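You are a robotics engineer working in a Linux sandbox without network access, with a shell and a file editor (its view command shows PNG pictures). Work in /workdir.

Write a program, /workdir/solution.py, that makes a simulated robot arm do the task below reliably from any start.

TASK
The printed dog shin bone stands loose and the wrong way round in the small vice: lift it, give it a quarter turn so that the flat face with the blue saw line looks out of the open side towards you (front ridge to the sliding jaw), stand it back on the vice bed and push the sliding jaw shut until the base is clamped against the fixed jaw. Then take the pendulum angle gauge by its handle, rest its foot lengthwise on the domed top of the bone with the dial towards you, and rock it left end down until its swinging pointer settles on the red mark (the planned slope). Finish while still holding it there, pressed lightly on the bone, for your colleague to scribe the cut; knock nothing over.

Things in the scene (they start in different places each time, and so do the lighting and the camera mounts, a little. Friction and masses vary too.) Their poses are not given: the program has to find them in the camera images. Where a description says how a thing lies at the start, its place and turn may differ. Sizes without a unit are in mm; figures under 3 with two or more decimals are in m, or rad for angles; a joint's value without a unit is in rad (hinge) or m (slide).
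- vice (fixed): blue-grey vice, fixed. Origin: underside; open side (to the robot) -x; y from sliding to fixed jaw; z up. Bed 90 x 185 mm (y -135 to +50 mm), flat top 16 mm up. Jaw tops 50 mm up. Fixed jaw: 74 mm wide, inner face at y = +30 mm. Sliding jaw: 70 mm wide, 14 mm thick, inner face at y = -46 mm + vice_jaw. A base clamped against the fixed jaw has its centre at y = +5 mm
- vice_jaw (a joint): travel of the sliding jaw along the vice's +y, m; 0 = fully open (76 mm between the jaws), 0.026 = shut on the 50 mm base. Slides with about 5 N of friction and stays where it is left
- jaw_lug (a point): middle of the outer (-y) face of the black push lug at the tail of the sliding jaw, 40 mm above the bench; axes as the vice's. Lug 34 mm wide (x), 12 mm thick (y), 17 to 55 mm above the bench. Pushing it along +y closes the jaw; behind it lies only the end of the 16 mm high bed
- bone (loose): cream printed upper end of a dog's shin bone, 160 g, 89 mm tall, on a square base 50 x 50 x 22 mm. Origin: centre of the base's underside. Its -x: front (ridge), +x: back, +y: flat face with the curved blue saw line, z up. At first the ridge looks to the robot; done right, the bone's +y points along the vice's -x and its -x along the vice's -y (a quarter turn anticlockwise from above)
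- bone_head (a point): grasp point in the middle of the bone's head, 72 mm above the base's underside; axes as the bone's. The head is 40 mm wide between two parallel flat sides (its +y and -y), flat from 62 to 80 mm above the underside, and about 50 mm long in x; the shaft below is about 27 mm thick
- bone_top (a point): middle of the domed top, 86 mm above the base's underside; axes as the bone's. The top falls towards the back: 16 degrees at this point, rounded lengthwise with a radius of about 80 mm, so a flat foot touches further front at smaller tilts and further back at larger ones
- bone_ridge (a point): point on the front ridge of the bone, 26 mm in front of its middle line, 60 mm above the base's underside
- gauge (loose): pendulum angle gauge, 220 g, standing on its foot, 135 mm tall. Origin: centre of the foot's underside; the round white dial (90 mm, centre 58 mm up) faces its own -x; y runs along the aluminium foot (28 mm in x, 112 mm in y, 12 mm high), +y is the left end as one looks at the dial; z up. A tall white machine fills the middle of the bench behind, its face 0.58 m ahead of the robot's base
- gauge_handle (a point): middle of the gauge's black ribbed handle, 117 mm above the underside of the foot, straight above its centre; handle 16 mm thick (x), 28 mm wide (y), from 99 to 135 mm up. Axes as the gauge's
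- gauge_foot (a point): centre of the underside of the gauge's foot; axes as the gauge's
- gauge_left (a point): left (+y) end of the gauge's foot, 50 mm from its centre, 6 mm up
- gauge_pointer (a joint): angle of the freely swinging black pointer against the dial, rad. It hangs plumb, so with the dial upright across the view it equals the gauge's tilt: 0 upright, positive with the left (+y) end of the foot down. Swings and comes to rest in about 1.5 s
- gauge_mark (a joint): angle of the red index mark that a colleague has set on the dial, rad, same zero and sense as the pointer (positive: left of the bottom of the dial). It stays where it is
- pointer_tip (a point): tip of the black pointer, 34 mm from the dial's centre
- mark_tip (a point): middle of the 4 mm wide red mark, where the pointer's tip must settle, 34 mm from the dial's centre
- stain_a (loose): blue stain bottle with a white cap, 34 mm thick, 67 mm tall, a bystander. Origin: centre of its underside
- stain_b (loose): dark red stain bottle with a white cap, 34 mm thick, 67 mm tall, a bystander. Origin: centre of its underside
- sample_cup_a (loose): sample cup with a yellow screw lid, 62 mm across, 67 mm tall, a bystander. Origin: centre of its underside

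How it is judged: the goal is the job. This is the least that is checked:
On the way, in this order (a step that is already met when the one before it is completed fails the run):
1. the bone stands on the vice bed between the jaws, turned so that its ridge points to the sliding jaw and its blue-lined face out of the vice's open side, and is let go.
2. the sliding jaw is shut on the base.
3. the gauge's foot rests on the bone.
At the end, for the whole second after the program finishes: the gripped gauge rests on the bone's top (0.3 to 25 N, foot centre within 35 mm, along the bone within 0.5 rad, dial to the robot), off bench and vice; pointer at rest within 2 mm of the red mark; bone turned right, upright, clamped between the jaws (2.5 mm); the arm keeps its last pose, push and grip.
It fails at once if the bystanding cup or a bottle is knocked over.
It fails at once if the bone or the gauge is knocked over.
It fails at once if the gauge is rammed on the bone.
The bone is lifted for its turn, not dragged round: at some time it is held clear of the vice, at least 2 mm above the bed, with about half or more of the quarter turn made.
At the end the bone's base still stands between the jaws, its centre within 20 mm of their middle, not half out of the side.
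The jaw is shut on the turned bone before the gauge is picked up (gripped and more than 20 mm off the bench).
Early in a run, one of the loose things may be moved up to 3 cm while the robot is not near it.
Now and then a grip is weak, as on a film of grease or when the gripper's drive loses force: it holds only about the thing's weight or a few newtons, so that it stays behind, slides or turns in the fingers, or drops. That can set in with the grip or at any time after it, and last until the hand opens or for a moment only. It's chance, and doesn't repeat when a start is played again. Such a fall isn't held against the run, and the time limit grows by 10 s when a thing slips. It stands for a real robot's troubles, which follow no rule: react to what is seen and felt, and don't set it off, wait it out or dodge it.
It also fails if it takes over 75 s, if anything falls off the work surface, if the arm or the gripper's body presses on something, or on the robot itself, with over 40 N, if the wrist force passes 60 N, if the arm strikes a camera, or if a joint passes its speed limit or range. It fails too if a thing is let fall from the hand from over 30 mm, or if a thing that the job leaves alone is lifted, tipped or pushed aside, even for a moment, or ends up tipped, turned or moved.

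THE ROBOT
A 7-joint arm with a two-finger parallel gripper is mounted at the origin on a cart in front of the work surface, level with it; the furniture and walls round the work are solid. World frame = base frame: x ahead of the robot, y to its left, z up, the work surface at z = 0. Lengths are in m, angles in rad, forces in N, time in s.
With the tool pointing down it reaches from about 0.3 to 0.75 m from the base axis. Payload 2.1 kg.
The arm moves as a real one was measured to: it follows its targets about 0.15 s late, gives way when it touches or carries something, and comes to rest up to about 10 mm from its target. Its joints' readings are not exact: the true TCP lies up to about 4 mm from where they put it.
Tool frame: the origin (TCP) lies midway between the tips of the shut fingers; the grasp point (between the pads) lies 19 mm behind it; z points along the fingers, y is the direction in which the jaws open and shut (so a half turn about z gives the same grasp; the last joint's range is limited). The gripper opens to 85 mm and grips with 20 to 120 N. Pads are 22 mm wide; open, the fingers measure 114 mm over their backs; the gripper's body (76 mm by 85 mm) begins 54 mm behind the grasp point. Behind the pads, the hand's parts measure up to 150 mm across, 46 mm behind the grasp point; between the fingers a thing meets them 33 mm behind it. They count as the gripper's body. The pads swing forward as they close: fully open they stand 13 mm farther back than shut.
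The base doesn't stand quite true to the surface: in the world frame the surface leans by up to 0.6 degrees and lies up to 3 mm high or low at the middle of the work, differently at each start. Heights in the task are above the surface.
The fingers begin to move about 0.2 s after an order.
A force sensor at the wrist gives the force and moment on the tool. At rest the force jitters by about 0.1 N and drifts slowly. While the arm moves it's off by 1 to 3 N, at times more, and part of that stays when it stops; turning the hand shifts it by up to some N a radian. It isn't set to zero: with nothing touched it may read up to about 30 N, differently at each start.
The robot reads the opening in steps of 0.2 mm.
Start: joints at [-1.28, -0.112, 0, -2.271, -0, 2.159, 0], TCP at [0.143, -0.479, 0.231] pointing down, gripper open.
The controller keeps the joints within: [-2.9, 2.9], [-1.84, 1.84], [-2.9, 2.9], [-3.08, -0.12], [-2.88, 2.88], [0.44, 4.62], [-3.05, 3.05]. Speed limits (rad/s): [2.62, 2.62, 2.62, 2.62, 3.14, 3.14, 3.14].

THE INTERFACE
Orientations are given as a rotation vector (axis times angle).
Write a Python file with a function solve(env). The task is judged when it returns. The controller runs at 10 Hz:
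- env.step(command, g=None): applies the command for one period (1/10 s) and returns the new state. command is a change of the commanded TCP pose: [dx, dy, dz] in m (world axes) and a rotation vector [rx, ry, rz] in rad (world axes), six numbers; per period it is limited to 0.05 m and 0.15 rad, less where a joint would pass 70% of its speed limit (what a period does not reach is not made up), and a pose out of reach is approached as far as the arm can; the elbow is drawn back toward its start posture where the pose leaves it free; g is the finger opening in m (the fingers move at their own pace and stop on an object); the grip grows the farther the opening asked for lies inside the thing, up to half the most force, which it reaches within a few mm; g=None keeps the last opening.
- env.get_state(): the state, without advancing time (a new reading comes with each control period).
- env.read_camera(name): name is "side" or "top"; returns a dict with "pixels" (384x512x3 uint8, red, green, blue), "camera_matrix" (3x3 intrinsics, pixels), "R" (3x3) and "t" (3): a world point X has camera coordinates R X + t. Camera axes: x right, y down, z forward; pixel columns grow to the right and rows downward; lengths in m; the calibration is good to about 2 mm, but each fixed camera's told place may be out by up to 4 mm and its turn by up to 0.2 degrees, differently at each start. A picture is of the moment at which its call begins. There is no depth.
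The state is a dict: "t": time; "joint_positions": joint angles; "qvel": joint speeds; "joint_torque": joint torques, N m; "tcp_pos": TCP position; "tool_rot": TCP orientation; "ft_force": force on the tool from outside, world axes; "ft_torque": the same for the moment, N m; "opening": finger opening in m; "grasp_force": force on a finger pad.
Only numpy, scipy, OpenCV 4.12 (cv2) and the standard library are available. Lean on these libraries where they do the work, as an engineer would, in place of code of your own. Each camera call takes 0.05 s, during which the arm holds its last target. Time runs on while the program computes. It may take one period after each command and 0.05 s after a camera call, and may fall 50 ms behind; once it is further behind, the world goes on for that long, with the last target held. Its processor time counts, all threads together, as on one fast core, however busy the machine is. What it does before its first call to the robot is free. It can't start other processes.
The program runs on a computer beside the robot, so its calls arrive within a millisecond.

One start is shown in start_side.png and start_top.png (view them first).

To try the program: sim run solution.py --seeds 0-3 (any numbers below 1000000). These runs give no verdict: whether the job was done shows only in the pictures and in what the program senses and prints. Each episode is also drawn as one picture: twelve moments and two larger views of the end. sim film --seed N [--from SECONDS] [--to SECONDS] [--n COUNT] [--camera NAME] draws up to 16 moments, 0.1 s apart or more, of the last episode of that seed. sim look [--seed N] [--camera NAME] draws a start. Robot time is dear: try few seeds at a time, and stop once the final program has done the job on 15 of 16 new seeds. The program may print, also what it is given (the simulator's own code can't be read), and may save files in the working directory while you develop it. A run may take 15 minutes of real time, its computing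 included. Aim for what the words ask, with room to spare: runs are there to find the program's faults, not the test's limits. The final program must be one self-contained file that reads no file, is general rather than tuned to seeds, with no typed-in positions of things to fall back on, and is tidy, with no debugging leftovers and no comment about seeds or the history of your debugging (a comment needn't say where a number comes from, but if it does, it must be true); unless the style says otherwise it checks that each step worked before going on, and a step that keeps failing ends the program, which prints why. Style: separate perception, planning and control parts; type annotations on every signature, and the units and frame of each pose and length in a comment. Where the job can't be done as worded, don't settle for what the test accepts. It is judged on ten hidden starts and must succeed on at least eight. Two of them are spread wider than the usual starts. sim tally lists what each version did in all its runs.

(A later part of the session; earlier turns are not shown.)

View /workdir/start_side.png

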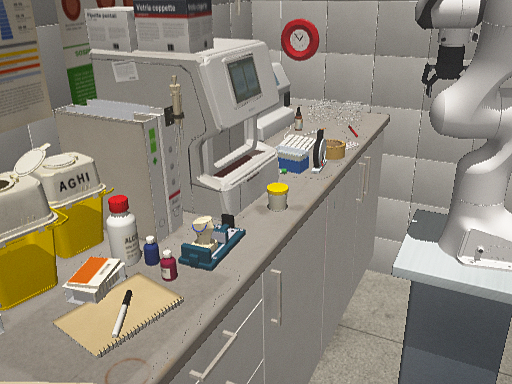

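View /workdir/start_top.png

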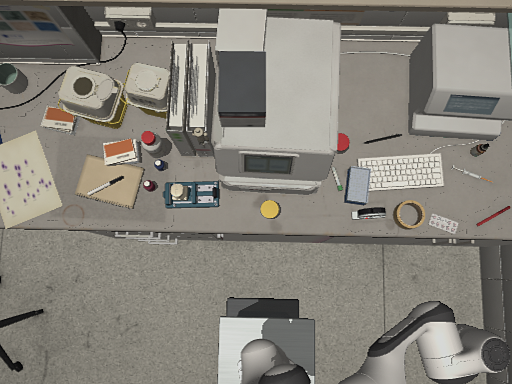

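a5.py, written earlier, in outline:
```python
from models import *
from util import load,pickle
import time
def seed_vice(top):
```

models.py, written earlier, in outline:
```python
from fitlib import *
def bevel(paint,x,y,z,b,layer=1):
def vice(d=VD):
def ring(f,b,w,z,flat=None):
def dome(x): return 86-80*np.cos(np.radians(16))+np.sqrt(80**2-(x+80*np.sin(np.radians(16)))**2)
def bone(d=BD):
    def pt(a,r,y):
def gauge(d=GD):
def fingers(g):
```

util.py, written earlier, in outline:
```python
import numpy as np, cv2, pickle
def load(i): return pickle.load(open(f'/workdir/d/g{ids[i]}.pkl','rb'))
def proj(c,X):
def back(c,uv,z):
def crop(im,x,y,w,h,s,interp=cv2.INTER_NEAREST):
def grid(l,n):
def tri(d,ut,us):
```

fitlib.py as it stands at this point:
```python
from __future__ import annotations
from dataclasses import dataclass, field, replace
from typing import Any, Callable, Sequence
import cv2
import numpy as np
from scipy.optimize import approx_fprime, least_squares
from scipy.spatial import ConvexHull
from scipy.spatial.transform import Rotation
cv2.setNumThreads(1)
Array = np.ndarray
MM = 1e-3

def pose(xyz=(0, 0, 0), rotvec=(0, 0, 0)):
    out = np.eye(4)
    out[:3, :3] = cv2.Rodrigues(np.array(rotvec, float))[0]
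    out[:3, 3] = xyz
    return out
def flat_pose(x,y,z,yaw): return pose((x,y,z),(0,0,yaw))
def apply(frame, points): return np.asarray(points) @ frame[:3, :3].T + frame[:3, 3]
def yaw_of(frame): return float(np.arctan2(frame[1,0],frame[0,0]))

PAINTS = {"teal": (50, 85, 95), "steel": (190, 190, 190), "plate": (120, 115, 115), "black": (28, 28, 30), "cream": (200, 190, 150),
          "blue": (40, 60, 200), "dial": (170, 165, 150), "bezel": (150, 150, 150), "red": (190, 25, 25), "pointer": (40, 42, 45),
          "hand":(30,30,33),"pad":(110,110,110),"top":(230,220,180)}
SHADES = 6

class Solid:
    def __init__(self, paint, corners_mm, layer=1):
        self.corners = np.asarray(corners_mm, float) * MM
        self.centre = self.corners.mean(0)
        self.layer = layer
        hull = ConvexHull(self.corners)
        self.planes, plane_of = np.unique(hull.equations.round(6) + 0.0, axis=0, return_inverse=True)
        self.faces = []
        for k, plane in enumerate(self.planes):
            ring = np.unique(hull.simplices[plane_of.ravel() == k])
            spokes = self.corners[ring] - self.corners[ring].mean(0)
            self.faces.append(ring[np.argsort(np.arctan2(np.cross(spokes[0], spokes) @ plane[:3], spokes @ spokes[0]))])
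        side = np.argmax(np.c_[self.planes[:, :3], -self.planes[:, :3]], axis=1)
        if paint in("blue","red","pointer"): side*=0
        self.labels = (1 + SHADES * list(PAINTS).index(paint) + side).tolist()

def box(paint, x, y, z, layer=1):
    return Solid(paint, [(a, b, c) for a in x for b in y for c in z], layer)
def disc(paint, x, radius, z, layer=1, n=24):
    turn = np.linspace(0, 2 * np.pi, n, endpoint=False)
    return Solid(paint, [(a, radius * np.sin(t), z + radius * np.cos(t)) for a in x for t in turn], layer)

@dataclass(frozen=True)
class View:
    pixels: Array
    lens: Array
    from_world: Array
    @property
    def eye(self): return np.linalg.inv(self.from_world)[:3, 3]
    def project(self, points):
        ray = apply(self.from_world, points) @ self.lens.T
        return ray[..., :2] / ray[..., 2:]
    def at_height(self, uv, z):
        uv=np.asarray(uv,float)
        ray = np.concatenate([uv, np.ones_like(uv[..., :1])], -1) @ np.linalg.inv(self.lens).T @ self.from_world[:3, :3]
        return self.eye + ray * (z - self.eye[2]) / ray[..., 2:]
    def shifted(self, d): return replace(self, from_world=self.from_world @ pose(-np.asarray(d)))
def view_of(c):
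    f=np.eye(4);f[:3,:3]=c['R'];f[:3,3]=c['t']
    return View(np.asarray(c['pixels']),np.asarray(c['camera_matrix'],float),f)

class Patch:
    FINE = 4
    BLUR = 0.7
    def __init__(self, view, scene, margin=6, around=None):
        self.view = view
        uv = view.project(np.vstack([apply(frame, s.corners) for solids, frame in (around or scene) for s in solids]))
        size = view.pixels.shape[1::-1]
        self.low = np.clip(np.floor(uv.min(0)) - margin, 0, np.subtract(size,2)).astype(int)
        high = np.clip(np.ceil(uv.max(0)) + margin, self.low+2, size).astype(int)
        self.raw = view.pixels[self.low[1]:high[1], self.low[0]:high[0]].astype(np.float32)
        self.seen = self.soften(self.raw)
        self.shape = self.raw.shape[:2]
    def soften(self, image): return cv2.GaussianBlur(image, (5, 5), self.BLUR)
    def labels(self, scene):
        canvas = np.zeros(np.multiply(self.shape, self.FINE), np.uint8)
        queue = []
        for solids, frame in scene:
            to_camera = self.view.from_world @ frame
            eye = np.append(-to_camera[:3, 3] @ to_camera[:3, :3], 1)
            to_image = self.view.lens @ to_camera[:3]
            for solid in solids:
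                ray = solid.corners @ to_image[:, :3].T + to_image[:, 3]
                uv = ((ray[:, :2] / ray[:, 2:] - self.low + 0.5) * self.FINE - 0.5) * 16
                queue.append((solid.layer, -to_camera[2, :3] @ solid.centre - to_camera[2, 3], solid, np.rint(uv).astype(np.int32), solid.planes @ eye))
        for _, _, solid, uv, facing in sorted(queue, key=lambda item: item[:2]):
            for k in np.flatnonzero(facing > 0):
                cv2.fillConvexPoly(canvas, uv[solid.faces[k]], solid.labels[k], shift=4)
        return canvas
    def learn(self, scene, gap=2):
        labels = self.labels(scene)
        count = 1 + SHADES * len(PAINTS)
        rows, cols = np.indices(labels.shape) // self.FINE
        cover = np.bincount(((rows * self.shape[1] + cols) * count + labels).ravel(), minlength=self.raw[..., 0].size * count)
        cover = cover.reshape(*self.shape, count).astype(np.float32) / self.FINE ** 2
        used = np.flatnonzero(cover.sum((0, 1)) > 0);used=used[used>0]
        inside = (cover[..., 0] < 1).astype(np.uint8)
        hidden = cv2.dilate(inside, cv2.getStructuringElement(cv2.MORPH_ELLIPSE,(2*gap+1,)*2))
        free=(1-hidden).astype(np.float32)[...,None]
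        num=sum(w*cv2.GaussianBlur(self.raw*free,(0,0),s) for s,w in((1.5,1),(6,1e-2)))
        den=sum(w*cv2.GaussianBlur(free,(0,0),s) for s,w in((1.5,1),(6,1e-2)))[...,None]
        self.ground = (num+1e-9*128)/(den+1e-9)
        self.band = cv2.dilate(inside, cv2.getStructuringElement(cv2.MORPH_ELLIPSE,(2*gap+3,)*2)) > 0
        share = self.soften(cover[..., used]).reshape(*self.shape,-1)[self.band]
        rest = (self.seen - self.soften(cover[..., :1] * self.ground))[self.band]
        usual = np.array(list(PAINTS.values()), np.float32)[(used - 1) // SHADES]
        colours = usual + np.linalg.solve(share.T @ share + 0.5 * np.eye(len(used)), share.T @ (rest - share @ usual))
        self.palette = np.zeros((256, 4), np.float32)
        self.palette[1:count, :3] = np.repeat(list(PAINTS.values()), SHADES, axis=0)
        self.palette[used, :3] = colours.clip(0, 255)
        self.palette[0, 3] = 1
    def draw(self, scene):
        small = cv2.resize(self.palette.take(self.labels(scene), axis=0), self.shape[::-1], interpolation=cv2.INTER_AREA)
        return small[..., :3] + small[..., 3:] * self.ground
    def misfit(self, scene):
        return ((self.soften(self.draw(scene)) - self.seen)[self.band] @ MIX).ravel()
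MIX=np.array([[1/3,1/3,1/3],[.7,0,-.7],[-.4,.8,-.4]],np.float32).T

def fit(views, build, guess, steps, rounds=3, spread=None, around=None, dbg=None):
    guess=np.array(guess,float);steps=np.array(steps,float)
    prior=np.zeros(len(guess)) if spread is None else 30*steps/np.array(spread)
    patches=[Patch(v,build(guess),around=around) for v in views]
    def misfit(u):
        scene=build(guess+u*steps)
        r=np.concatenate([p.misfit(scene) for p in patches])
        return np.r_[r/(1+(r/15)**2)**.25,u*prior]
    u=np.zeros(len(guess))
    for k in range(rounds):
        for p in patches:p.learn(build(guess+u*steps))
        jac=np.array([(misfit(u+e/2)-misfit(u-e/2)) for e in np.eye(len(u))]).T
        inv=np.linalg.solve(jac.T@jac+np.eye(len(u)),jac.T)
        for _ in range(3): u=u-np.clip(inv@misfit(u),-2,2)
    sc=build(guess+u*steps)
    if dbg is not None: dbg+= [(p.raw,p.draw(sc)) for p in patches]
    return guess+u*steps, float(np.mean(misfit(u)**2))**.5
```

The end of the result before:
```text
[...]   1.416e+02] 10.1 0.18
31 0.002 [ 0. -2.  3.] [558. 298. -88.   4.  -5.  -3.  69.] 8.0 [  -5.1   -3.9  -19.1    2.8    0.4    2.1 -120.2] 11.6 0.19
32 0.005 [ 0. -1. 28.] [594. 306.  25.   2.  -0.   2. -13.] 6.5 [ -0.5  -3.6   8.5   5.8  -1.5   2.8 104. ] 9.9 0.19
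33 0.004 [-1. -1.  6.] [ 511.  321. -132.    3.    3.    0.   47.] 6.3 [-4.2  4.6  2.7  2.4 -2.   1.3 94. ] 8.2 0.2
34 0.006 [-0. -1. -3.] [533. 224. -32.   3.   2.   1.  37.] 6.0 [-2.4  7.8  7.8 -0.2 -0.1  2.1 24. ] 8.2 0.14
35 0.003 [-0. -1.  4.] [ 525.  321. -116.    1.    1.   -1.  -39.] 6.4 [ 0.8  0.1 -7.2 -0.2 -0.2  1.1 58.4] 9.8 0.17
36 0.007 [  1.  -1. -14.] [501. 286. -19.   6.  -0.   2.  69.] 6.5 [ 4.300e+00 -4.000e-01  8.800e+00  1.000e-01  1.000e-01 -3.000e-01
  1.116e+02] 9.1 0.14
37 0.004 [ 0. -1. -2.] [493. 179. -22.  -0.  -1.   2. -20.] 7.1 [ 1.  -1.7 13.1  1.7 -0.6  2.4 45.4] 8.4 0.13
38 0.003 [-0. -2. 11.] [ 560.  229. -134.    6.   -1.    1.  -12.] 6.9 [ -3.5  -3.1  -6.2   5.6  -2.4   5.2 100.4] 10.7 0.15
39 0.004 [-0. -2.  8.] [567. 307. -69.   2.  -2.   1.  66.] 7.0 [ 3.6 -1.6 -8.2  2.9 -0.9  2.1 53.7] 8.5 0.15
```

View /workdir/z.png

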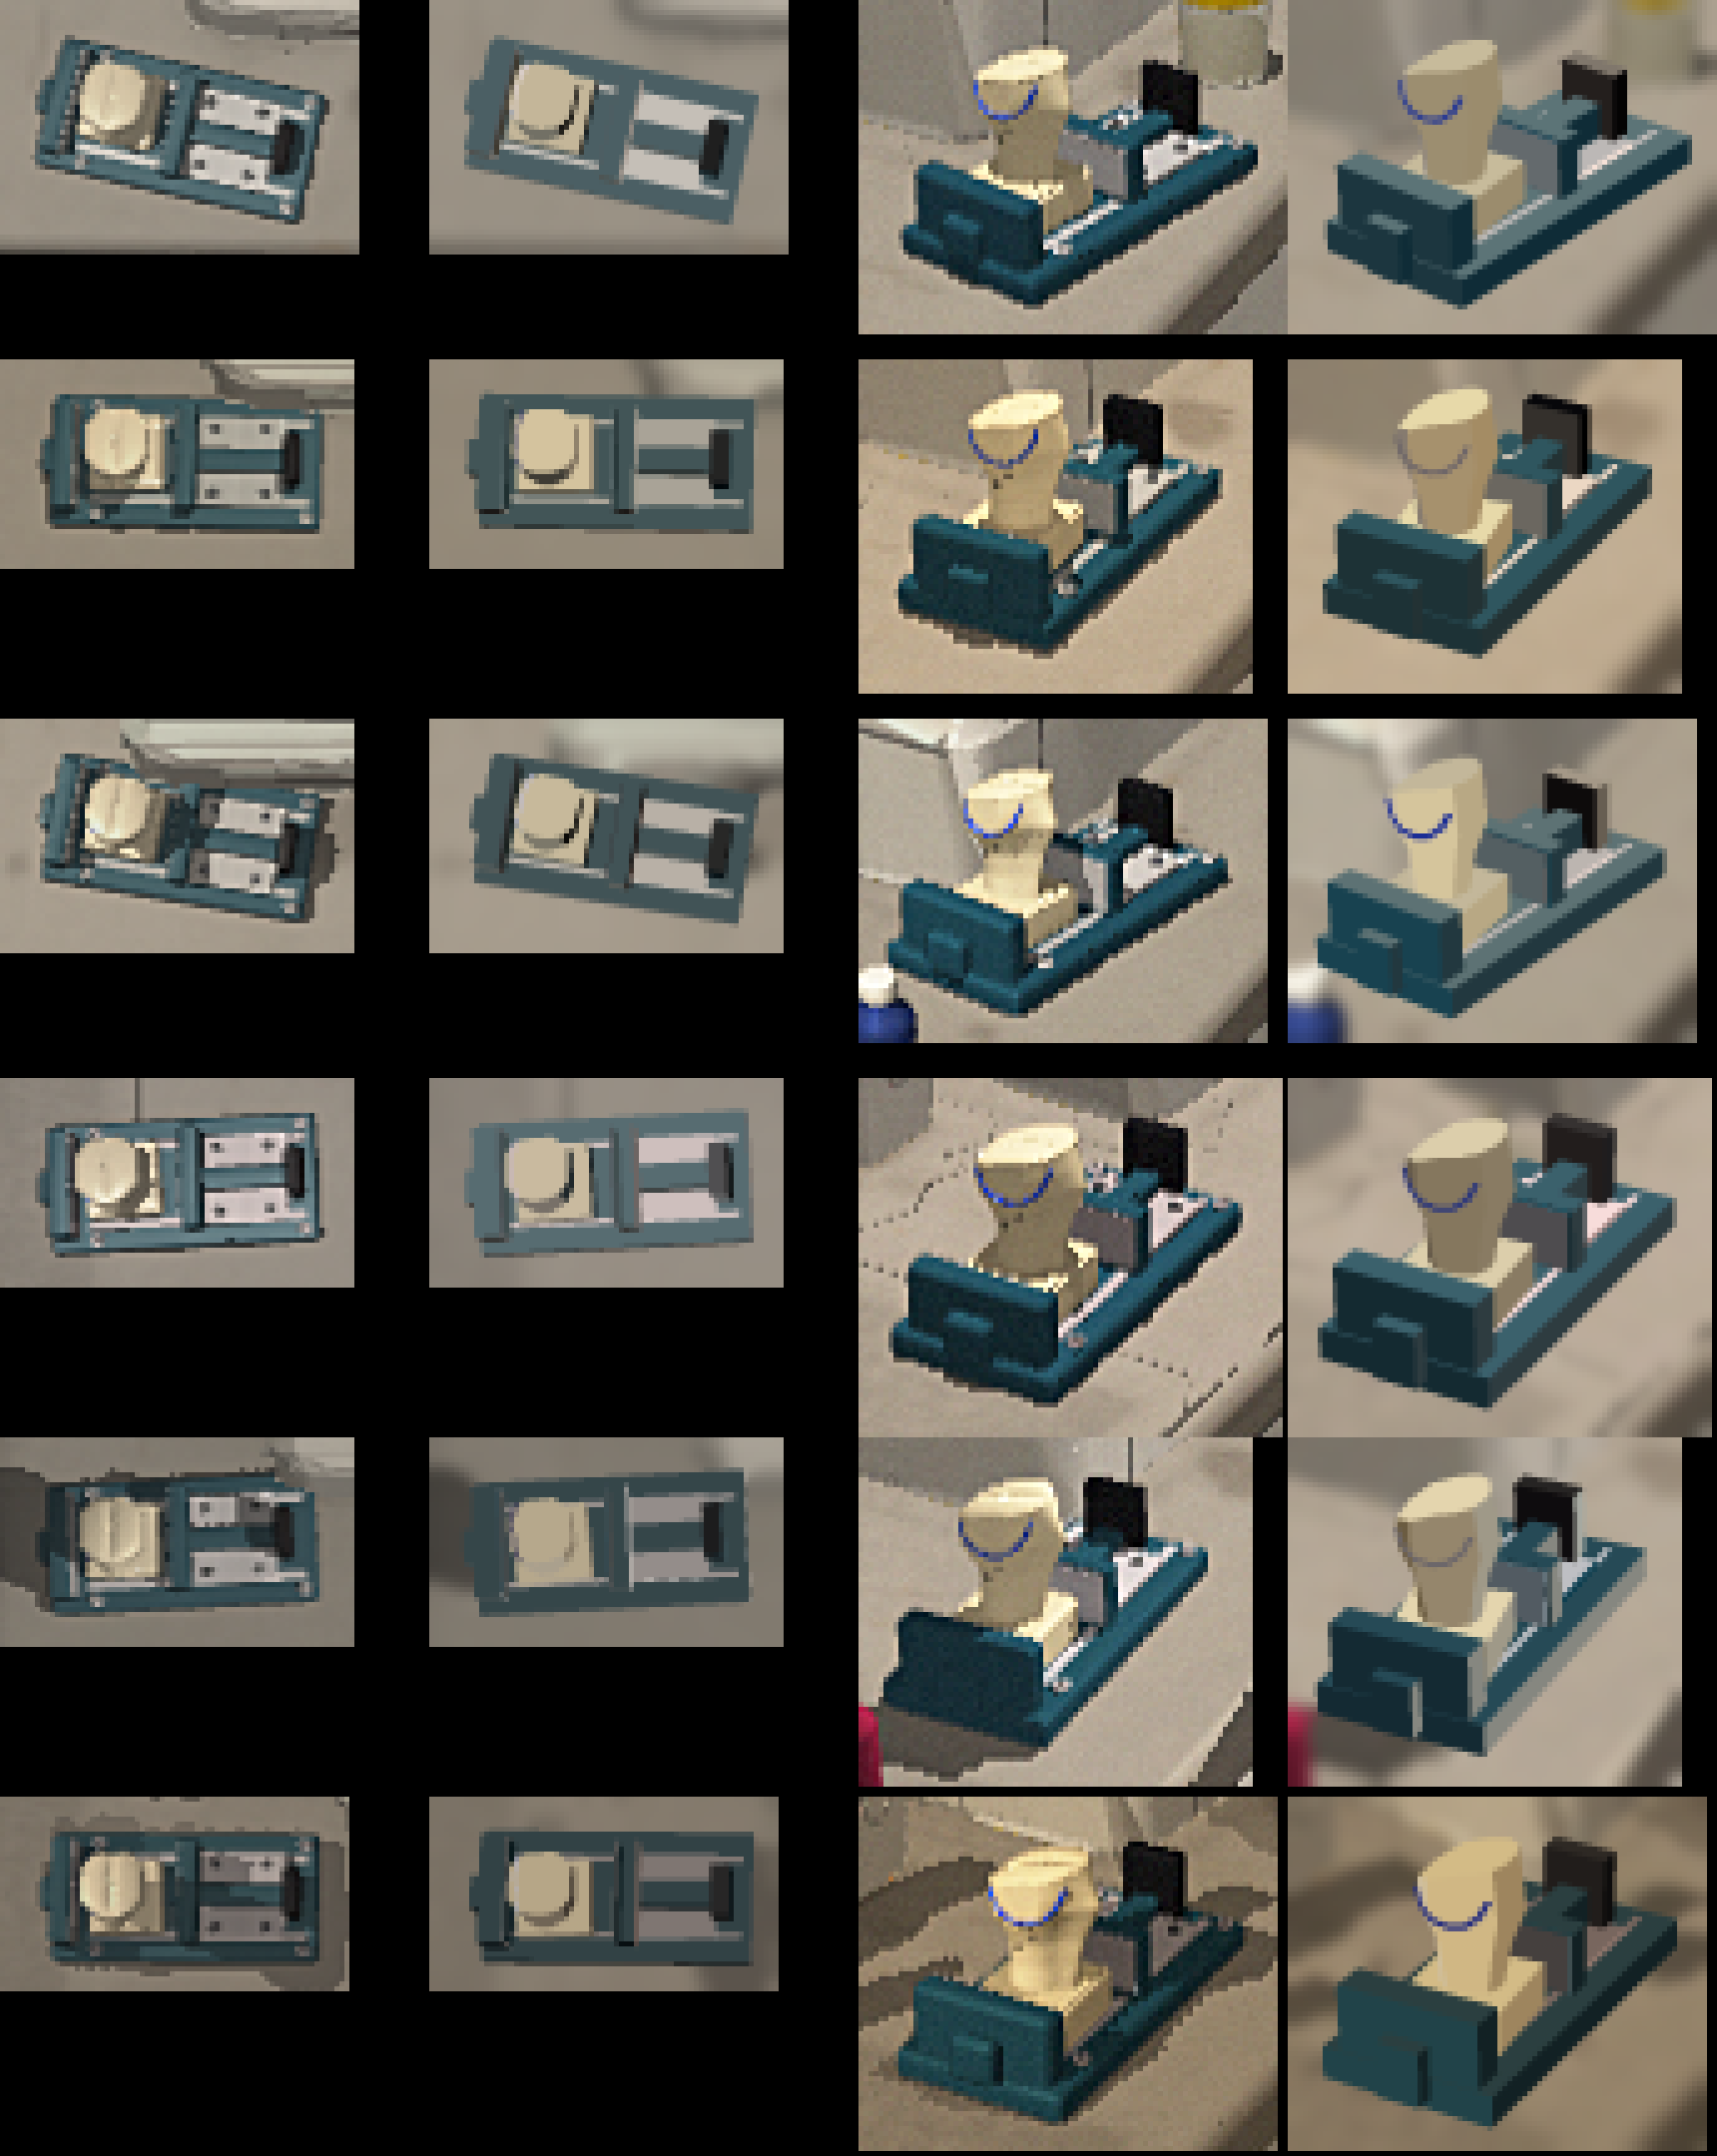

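```bash
cd /workdir; python3 - <<'E'
s=open('fitlib.py').read()
s=s.replace("def learn(self, scene, gap=2):","def learn(self, scene, tie=3., gap=2):")
s=s.replace("""        colours = usual + np.linalg.solve(share.T @ share + 0.5 * np.eye(len(used)), share.T @ (rest - share @ usual))
""","""        paint=(used-1)//SHADES
        same=(paint[:,None]==paint)*1.0
        stiffness=0.3*np.eye(len(used))+tie*(np.eye(len(used))-same/same.sum(0))
        colours = usual + np.linalg.solve(share.T @ share + stiffness, share.T @ (rest - share @ usual))
""")
s=s.replace("p.learn(build(guess+u*steps))","p.learn(build(guess+u*steps),(100,30,5,5,5,5)[k])")
open('fitlib.py','w').write(s)
E
cat > a6.py <<'E'
from a5 import *
from multiprocessing import Pool
import json
def rob(r): return r/(1+(r/15)**2)**.25
out=pickle.load(open('d/vf.pkl','rb'))
log,pics=pickle.load(open('d/ex1.pkl','rb'))
def tool(s): return pose(s['tcp_pos'],s['tool_rot'])
FL=pose(rotvec=(np.pi,0,0))
items=[('s',i,n) for i in range(20) for n in('top','side')]+[('h',k,0) for k,p in enumerate(pics) if p[0] in('b0','b-0.5','b-1.2','b1.1','b1.9')]
vk=['fjb','ribw','ribe','ribz','pl0','pl1','ple','plz','barw','barz','rail0','rail1'];bk=[k for k in BD if k not in('a','sw')]
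def work(a):
    it,vd,bd,p=a;F,J=vice(vd);S,L=bone(bd)
    if it[0]=='s':
        v=view_of(load(it[1])[it[2]]);B=build;st=np.array([.003,.003,.04,.003,.003,.003,.1]);w=1
        if p is None:p=out[it[1]][it[2]=='side']
    else:
        tag,s,c,_=pics[it[1]];v=view_of(c);T=tool(s);fg=fingers(.039);w=1
        def B(p,F,J,S,L): return [(fg,pose((p[0],0,p[1]))@T),(S+L,pose((p[0],0,p[1]))@T@FL@pose((p[2],0,-.058+p[3]),(0,0,p[4])))]
        st=np.array([.001,.001,.001,.001,.03])
        if p is None:p=np.zeros(5)
    dbg=[]
    p,c=fit([v],lambda q:B(q,F,J,S,L),p,st,rounds=4,dbg=dbg,spread=st*10)
    pa=Patch(v,B(p,F,J,S,L));pa.learn(B(p,F,J,S,L),5);f=lambda q,*m:rob(pa.misfit(B(q,*m)))
    r=f(p,F,J,S,L);Jp=np.array([f(p+e*st/2,F,J,S,L)-f(p-e*st/2,F,J,S,L) for e in np.eye(len(p))]).T
    Js=[(f(p,*vice({**vd,k:vd[k]+1}),S,L)-f(p,*vice({**vd,k:vd[k]-1}),S,L))/2 for k in vk]+[(f(p,F,J,*bone({**bd,k:bd[k]+1}))-f(p,F,J,*bone({**bd,k:bd[k]-1})))/2 for k in bk]
    Js=np.array(Js).T;Js=Js-Jp@np.linalg.lstsq(Jp,Js,rcond=1e-3)[0]
    return p,c,Js.T@Js,Js.T@r,dbg[0]
if __name__=='__main__':
  vd,bd=dict(VD),dict(BD);P=[None]*len(items)
  with Pool(4) as pool:
    for it in range(6):
        R=pool.map(work,[(i,vd,bd,p) for i,p in zip(items,P)]);P=[r[0] for r in R]
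        H=sum(r[2] for r in R);g=sum(r[3] for r in R);dx=-np.linalg.solve(H+np.eye(len(g))*3000,g).clip(-1.5,1.5)
        for k,x in zip(vk,dx):vd[k]=round(float(vd[k]+x),2)
        for k,x in zip(bk,dx[len(vk):]):bd[k]=round(float(bd[k]+x),2)
        print(np.mean([r[1] for r in R]))
  print(vd,bd);json.dump([vd,bd],open('d/shape.json','w'))
  D=np.array(P[:40]);print(((D[1::2]-D[::2])*1e3).mean(0).round(1),((D[1::2]-D[::2])*1e3).std(0).round(1));print((D[::2]*1e3).mean(0).round(1));print(np.round(np.array(P[40:])*1e3,1))
  show([r[4] for r in R[-9:]],'z.png',3,4)
E
OMP_NUM_THREADS=1 python3 a6.py
```

View /workdir/z.png

```text
8.013299164998445
7.675265060916067
7.5330743205612976
7.464157248033914
7.429638370522378
7.4137576557831215
{'fjb': 45.25, 'ribw': 10.54, 'ribe': 55.3, 'ribz': 33.73, 'pl0': 7.76, 'pl1': 30.34, 'ple': -115.11, 'plz': 21.55, 'barw': 6.92, 'barz': 30.73, 'lug': -124, 'rail0': 25.13, 'rail1': 29.65, 'bev': 2.0} {'f22': -23.14, 'b22': 17.41, 'w22': 13.57, 'f42': -19.5, 'b42': 12.99, 'w42': 10.51, 'f62': -28.98, 'b62': 21.87, 'f80': -22.0, 'b80': 24.0, 'ff': -11.49, 'fb': 9.77, 'tf': -26.06, 'tb': 21.12, 'r': 18.36, 'cx': -1.48, 'cz': 82.33, 'sw': 1.1, 'a': 1.35}
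[ 1.2  0.8  2.4  2.2 -2.   2.  91.9] [ 4.7  5.7  7.   2.3  1.1  1.1 47.3]
[ 5.317e+02  2.716e+02 -1.074e+02  2.400e+00  1.000e+00 -4.000e-01
  1.700e+00]
[[  -3.2    3.2    3.3   -3.7  -19.6]
 [  -3.8    6.2    5.5   -6.5 -154.1]
 [  -4.6    2.    22.    -6.8   61.1]
 [  -2.4    5.8    1.    -7.4  -51. ]
 [  -2.9    3.2  -11.7   -7.8  -10.1]]
```

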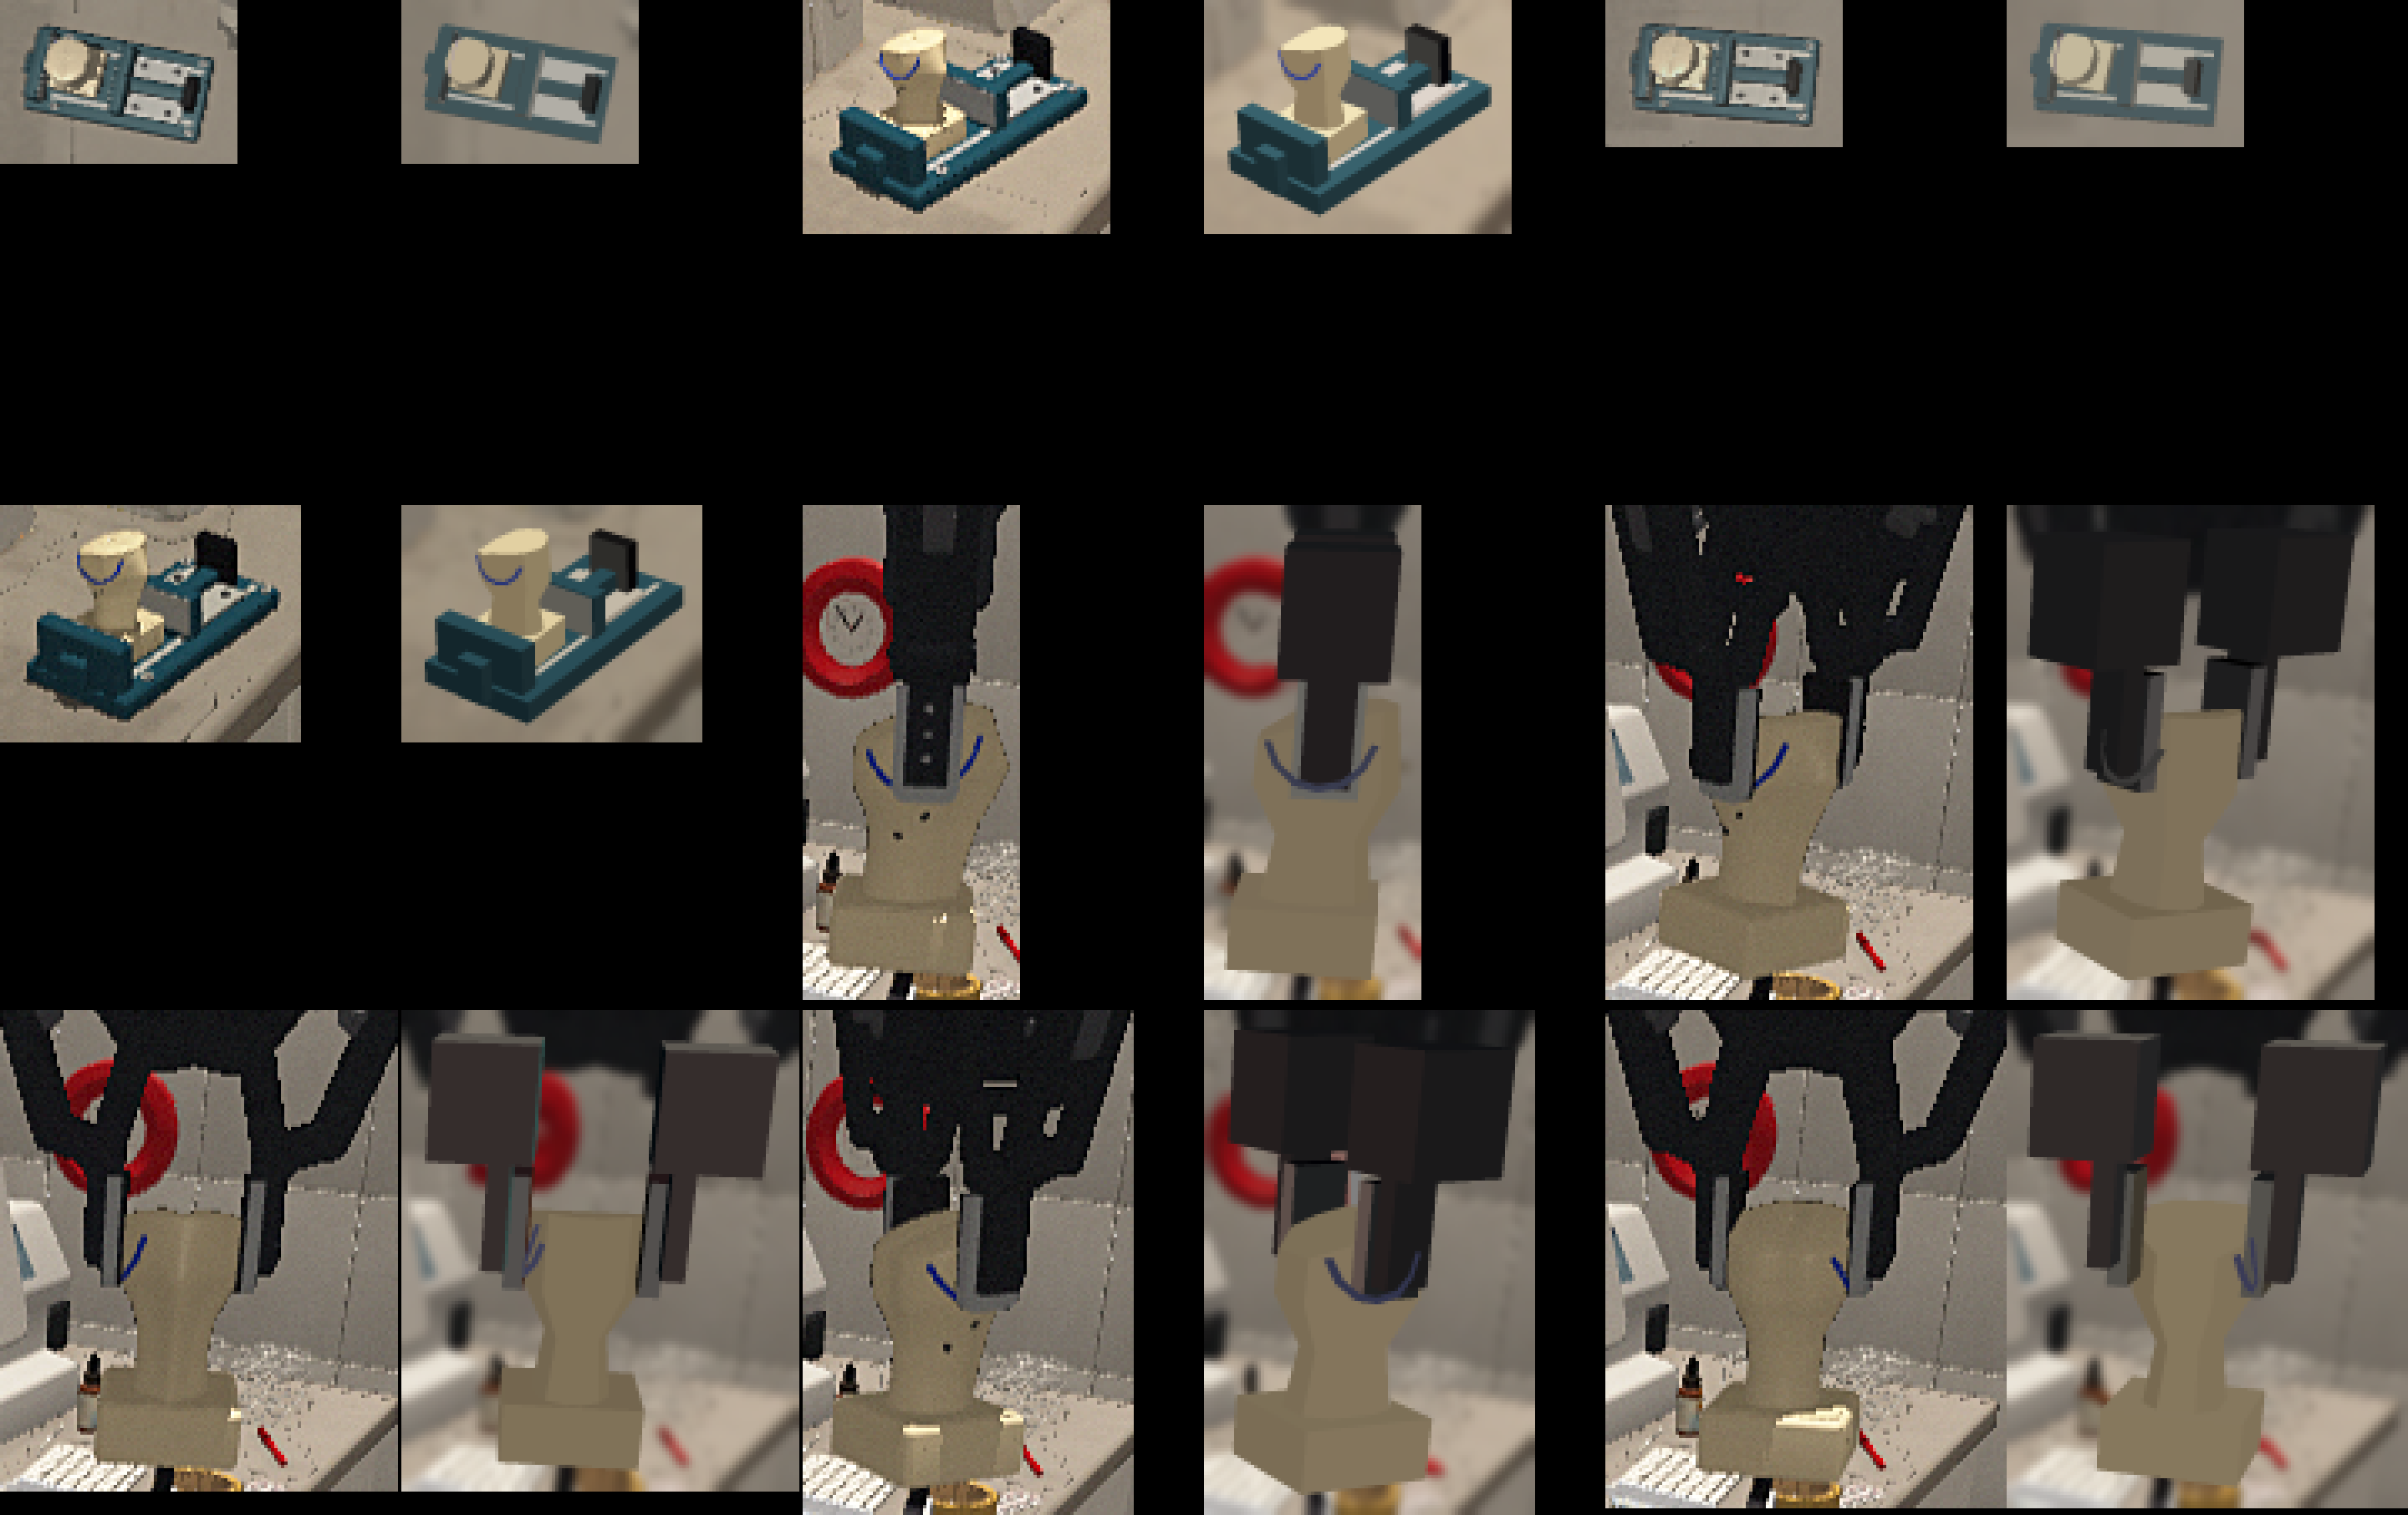

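```bash
cd /workdir; cat >> models.py <<'E'
PAINTS['ticks']=(120,118,105)
def sector(paint,x,r,a,z,layer):
    return Solid(paint,[(u,q*np.sin(t),z-q*np.cos(t)) for u in x for q in r for t in a],layer)
GD=dict(xb=9,xm=-6,xf=-12,xd=-10,rb=45,rz=45,rd=40,pw=31,xp=-13,bob=18,rh=4.6,rbob=5,m0=29,m1=42,xk=-12,t0=41,t1=46,tw=4,xt=-15,k0=33,k1=39,pz=1.3)
def gauge(d=GD):
    B=[box('steel',(-14,14),(-56,56),(0,12),0),box('black',(d['xm'],d['xb']),(-d['pw'],d['pw']),(12,35)),disc('black',(d['xm'],d['xb']),d['rb'],58),disc('bezel',(d['xf'],d['xm']),d['rz'],58),
       disc('dial',(d['xd']-.2,d['xd']),d['rd'],58,2),box('black',(-8,8),(-14,14),(102,135))]
    A=np.linspace(-1.05,1.05,7)
    B+=[sector('ticks',(d['xd']-.3,d['xd']-.2),(d['k0'],d['k1']),ab,58,3) for ab in zip(A,A[1:])]
    P=[disc('pointer',(d['xp']-1,d['xp']+1),d['rh'],0,4,10),disc('pointer',(d['xp']-1,d['xp']+1),d['rbob'],-d['bob'],4,10),box('pointer',(d['xp']-.5,d['xp']+.5),(-d['pz'],d['pz']),(-34,0),4)]
    M=[box('red',(d['xk']-.5,d['xk']+.5),(-2,2),(-d['m1'],-d['m0']),3.5),box('red',(d['xt'],d['xt']+3),(-d['tw'],d['tw']),(-d['t1'],-d['t0']),5)]
    return B,P,M
E
sed -i 's/if paint in("blue","red","pointer")/if paint in("blue","red","pointer","ticks","dial")/' fitlib.py
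cat > a7.py <<'E'
from models import *
from util import *
from multiprocessing import Pool
import json
def rob(r): return r/(1+(r/15)**2)**.25
log,pics=pickle.load(open('d/ex1.pkl','rb'))
def tool(s): return pose(s['tcp_pos'],s['tool_rot'])
FL=pose(rotvec=(np.pi,0,0))
items=[p for p in pics if p[0] in('face','facetilt','q','edge')]
gk=list(GD);fg=fingers(.027)[:2]+fingers(.027)[3:5]
def work(a):
    k,gd,p,mark=a;tag,s,c,_=items[k];v=view_of(c);T=tool(s)
    def B(p,m,mark):
        H=pose((p[0],0,p[1]))@T;G=H@FL@pose((p[2],0,0),(p[3],p[4],p[5]))@pose((0,0,-.103))
        hub=G@pose((0,0,.058));tilt=np.arctan2(-G[2,1],G[2,2])
        return [(fg,H),(m[0],G),(m[1],hub@pose(rotvec=(tilt+p[6],0,0))),(m[2],hub@pose(rotvec=(mark,0,0)))]
    st=np.array([.001,.001,.001,.02,.02,.02,.03]);m=gauge(gd)
    if p is None:p=np.array([-.003,.003,0,0,0,0,0])
    dbg=[]
    p,c=fit([v],lambda q:B(q,m,mark),p,st,rounds=4,dbg=dbg,spread=[1,1,.002,.005,.005,.005,.01])
    pa=Patch(v,B(p,m,mark));pa.learn(B(p,m,mark),5);f=lambda *a:rob(pa.misfit(B(*a)))
    r=f(p,m,mark);Jp=np.array([f(p+e*st/2,m,mark)-f(p-e*st/2,m,mark) for e in np.eye(len(p))[:2]]).T
    Js=[(f(p,gauge({**gd,k:gd[k]+.6}),mark)-f(p,gauge({**gd,k:gd[k]-.6}),mark))/1.2 for k in gk]+[f(p,m,mark+.015)-f(p,m,mark-.015)]
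    Js=np.array(Js).T;Js=Js-Jp@np.linalg.lstsq(Jp,Js,rcond=1e-3)[0]
    return p,c,Js.T@Js,Js.T@r,dbg[0]
if __name__=='__main__':
  gd=dict(GD);P=[None]*len(items);mark=.15
  with Pool(4) as pool:
    for it in range(14):
        R=pool.map(work,[(i,gd,p,mark) for i,p in enumerate(P)]);P=[r[0] for r in R]
        H=sum(r[2] for r in R);g=sum(r[3] for r in R);dx=-np.linalg.solve(H+np.eye(len(g))*1000,g).clip(-1,1)
        for k,x in zip(gk,dx):gd[k]=round(float(gd[k]+x),2)
        mark+=dx[-1]*.03
        print(np.round([r[1] for r in R],2),mark)
  print(gd);print((np.array(P)*1e3).round(1))
  show([r[4] for r in R],'z.png',2,4)
E
OMP_NUM_THREADS=1 python3 a7.py
```

View /workdir/z.png

```text
[ 7.92 10.05  8.54  8.63] 0.15539737675120438
[7.08 8.84 7.82 8.18] 0.17017976431455084
[6.9  8.52 7.64 7.99] 0.1775094027653176
[6.88 8.42 7.58 7.91] 0.18138945555123276
[6.88 8.39 7.54 7.89] 0.18348378859670716
[6.91 8.39 7.51 7.9 ] 0.184941392300263
[6.9  8.39 7.49 7.91] 0.1853613123493223
[6.96 8.39 7.46 7.93] 0.18603296637485503
[6.99 8.39 7.45 7.94] 0.18606236536588136
[6.98 8.4  7.45 7.94] 0.18576540070104444
[7.01 8.4  7.45 7.94] 0.1859183370776743
[7.02 8.4  7.45 7.93] 0.1861827724137833
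[7.02 8.4  7.44 7.91] 0.18615691708742033
[7.03 8.41 7.46 7.89] 0.18581543461349975
{'xb': 10.39, 'xm': -8.13, 'xf': -13.44, 'xd': -8.89, 'rb': 45.07, 'rz': 46.33, 'rd': 37.84, 'pw': 32.48, 'xp': -11.69, 'bob': 19.7, 'rh': 4.12, 'rbob': 4.93, 'm0': 29.76, 'm1': 40.42, 'xk': -10.68, 't0': 40.67, 't1': 45.68, 'tw': 4.0, 'xt': -16.18, 'k0': 36.43, 'k1': 40.32, 'pz': 1.62}
[[ -4.1  -0.3  -3.2 -48.2  -2.7  21.7   0.9]
 [ -3.   -2.7   2.2 -41.4 -24.7  12.9   0.7]
 [ -2.5  -0.1  -6.1 -19.2 -22.2   9.5  31.1]
 [ -4.3  -1.4   0.5  27.4  12.2   6.8  -3. ]]
```

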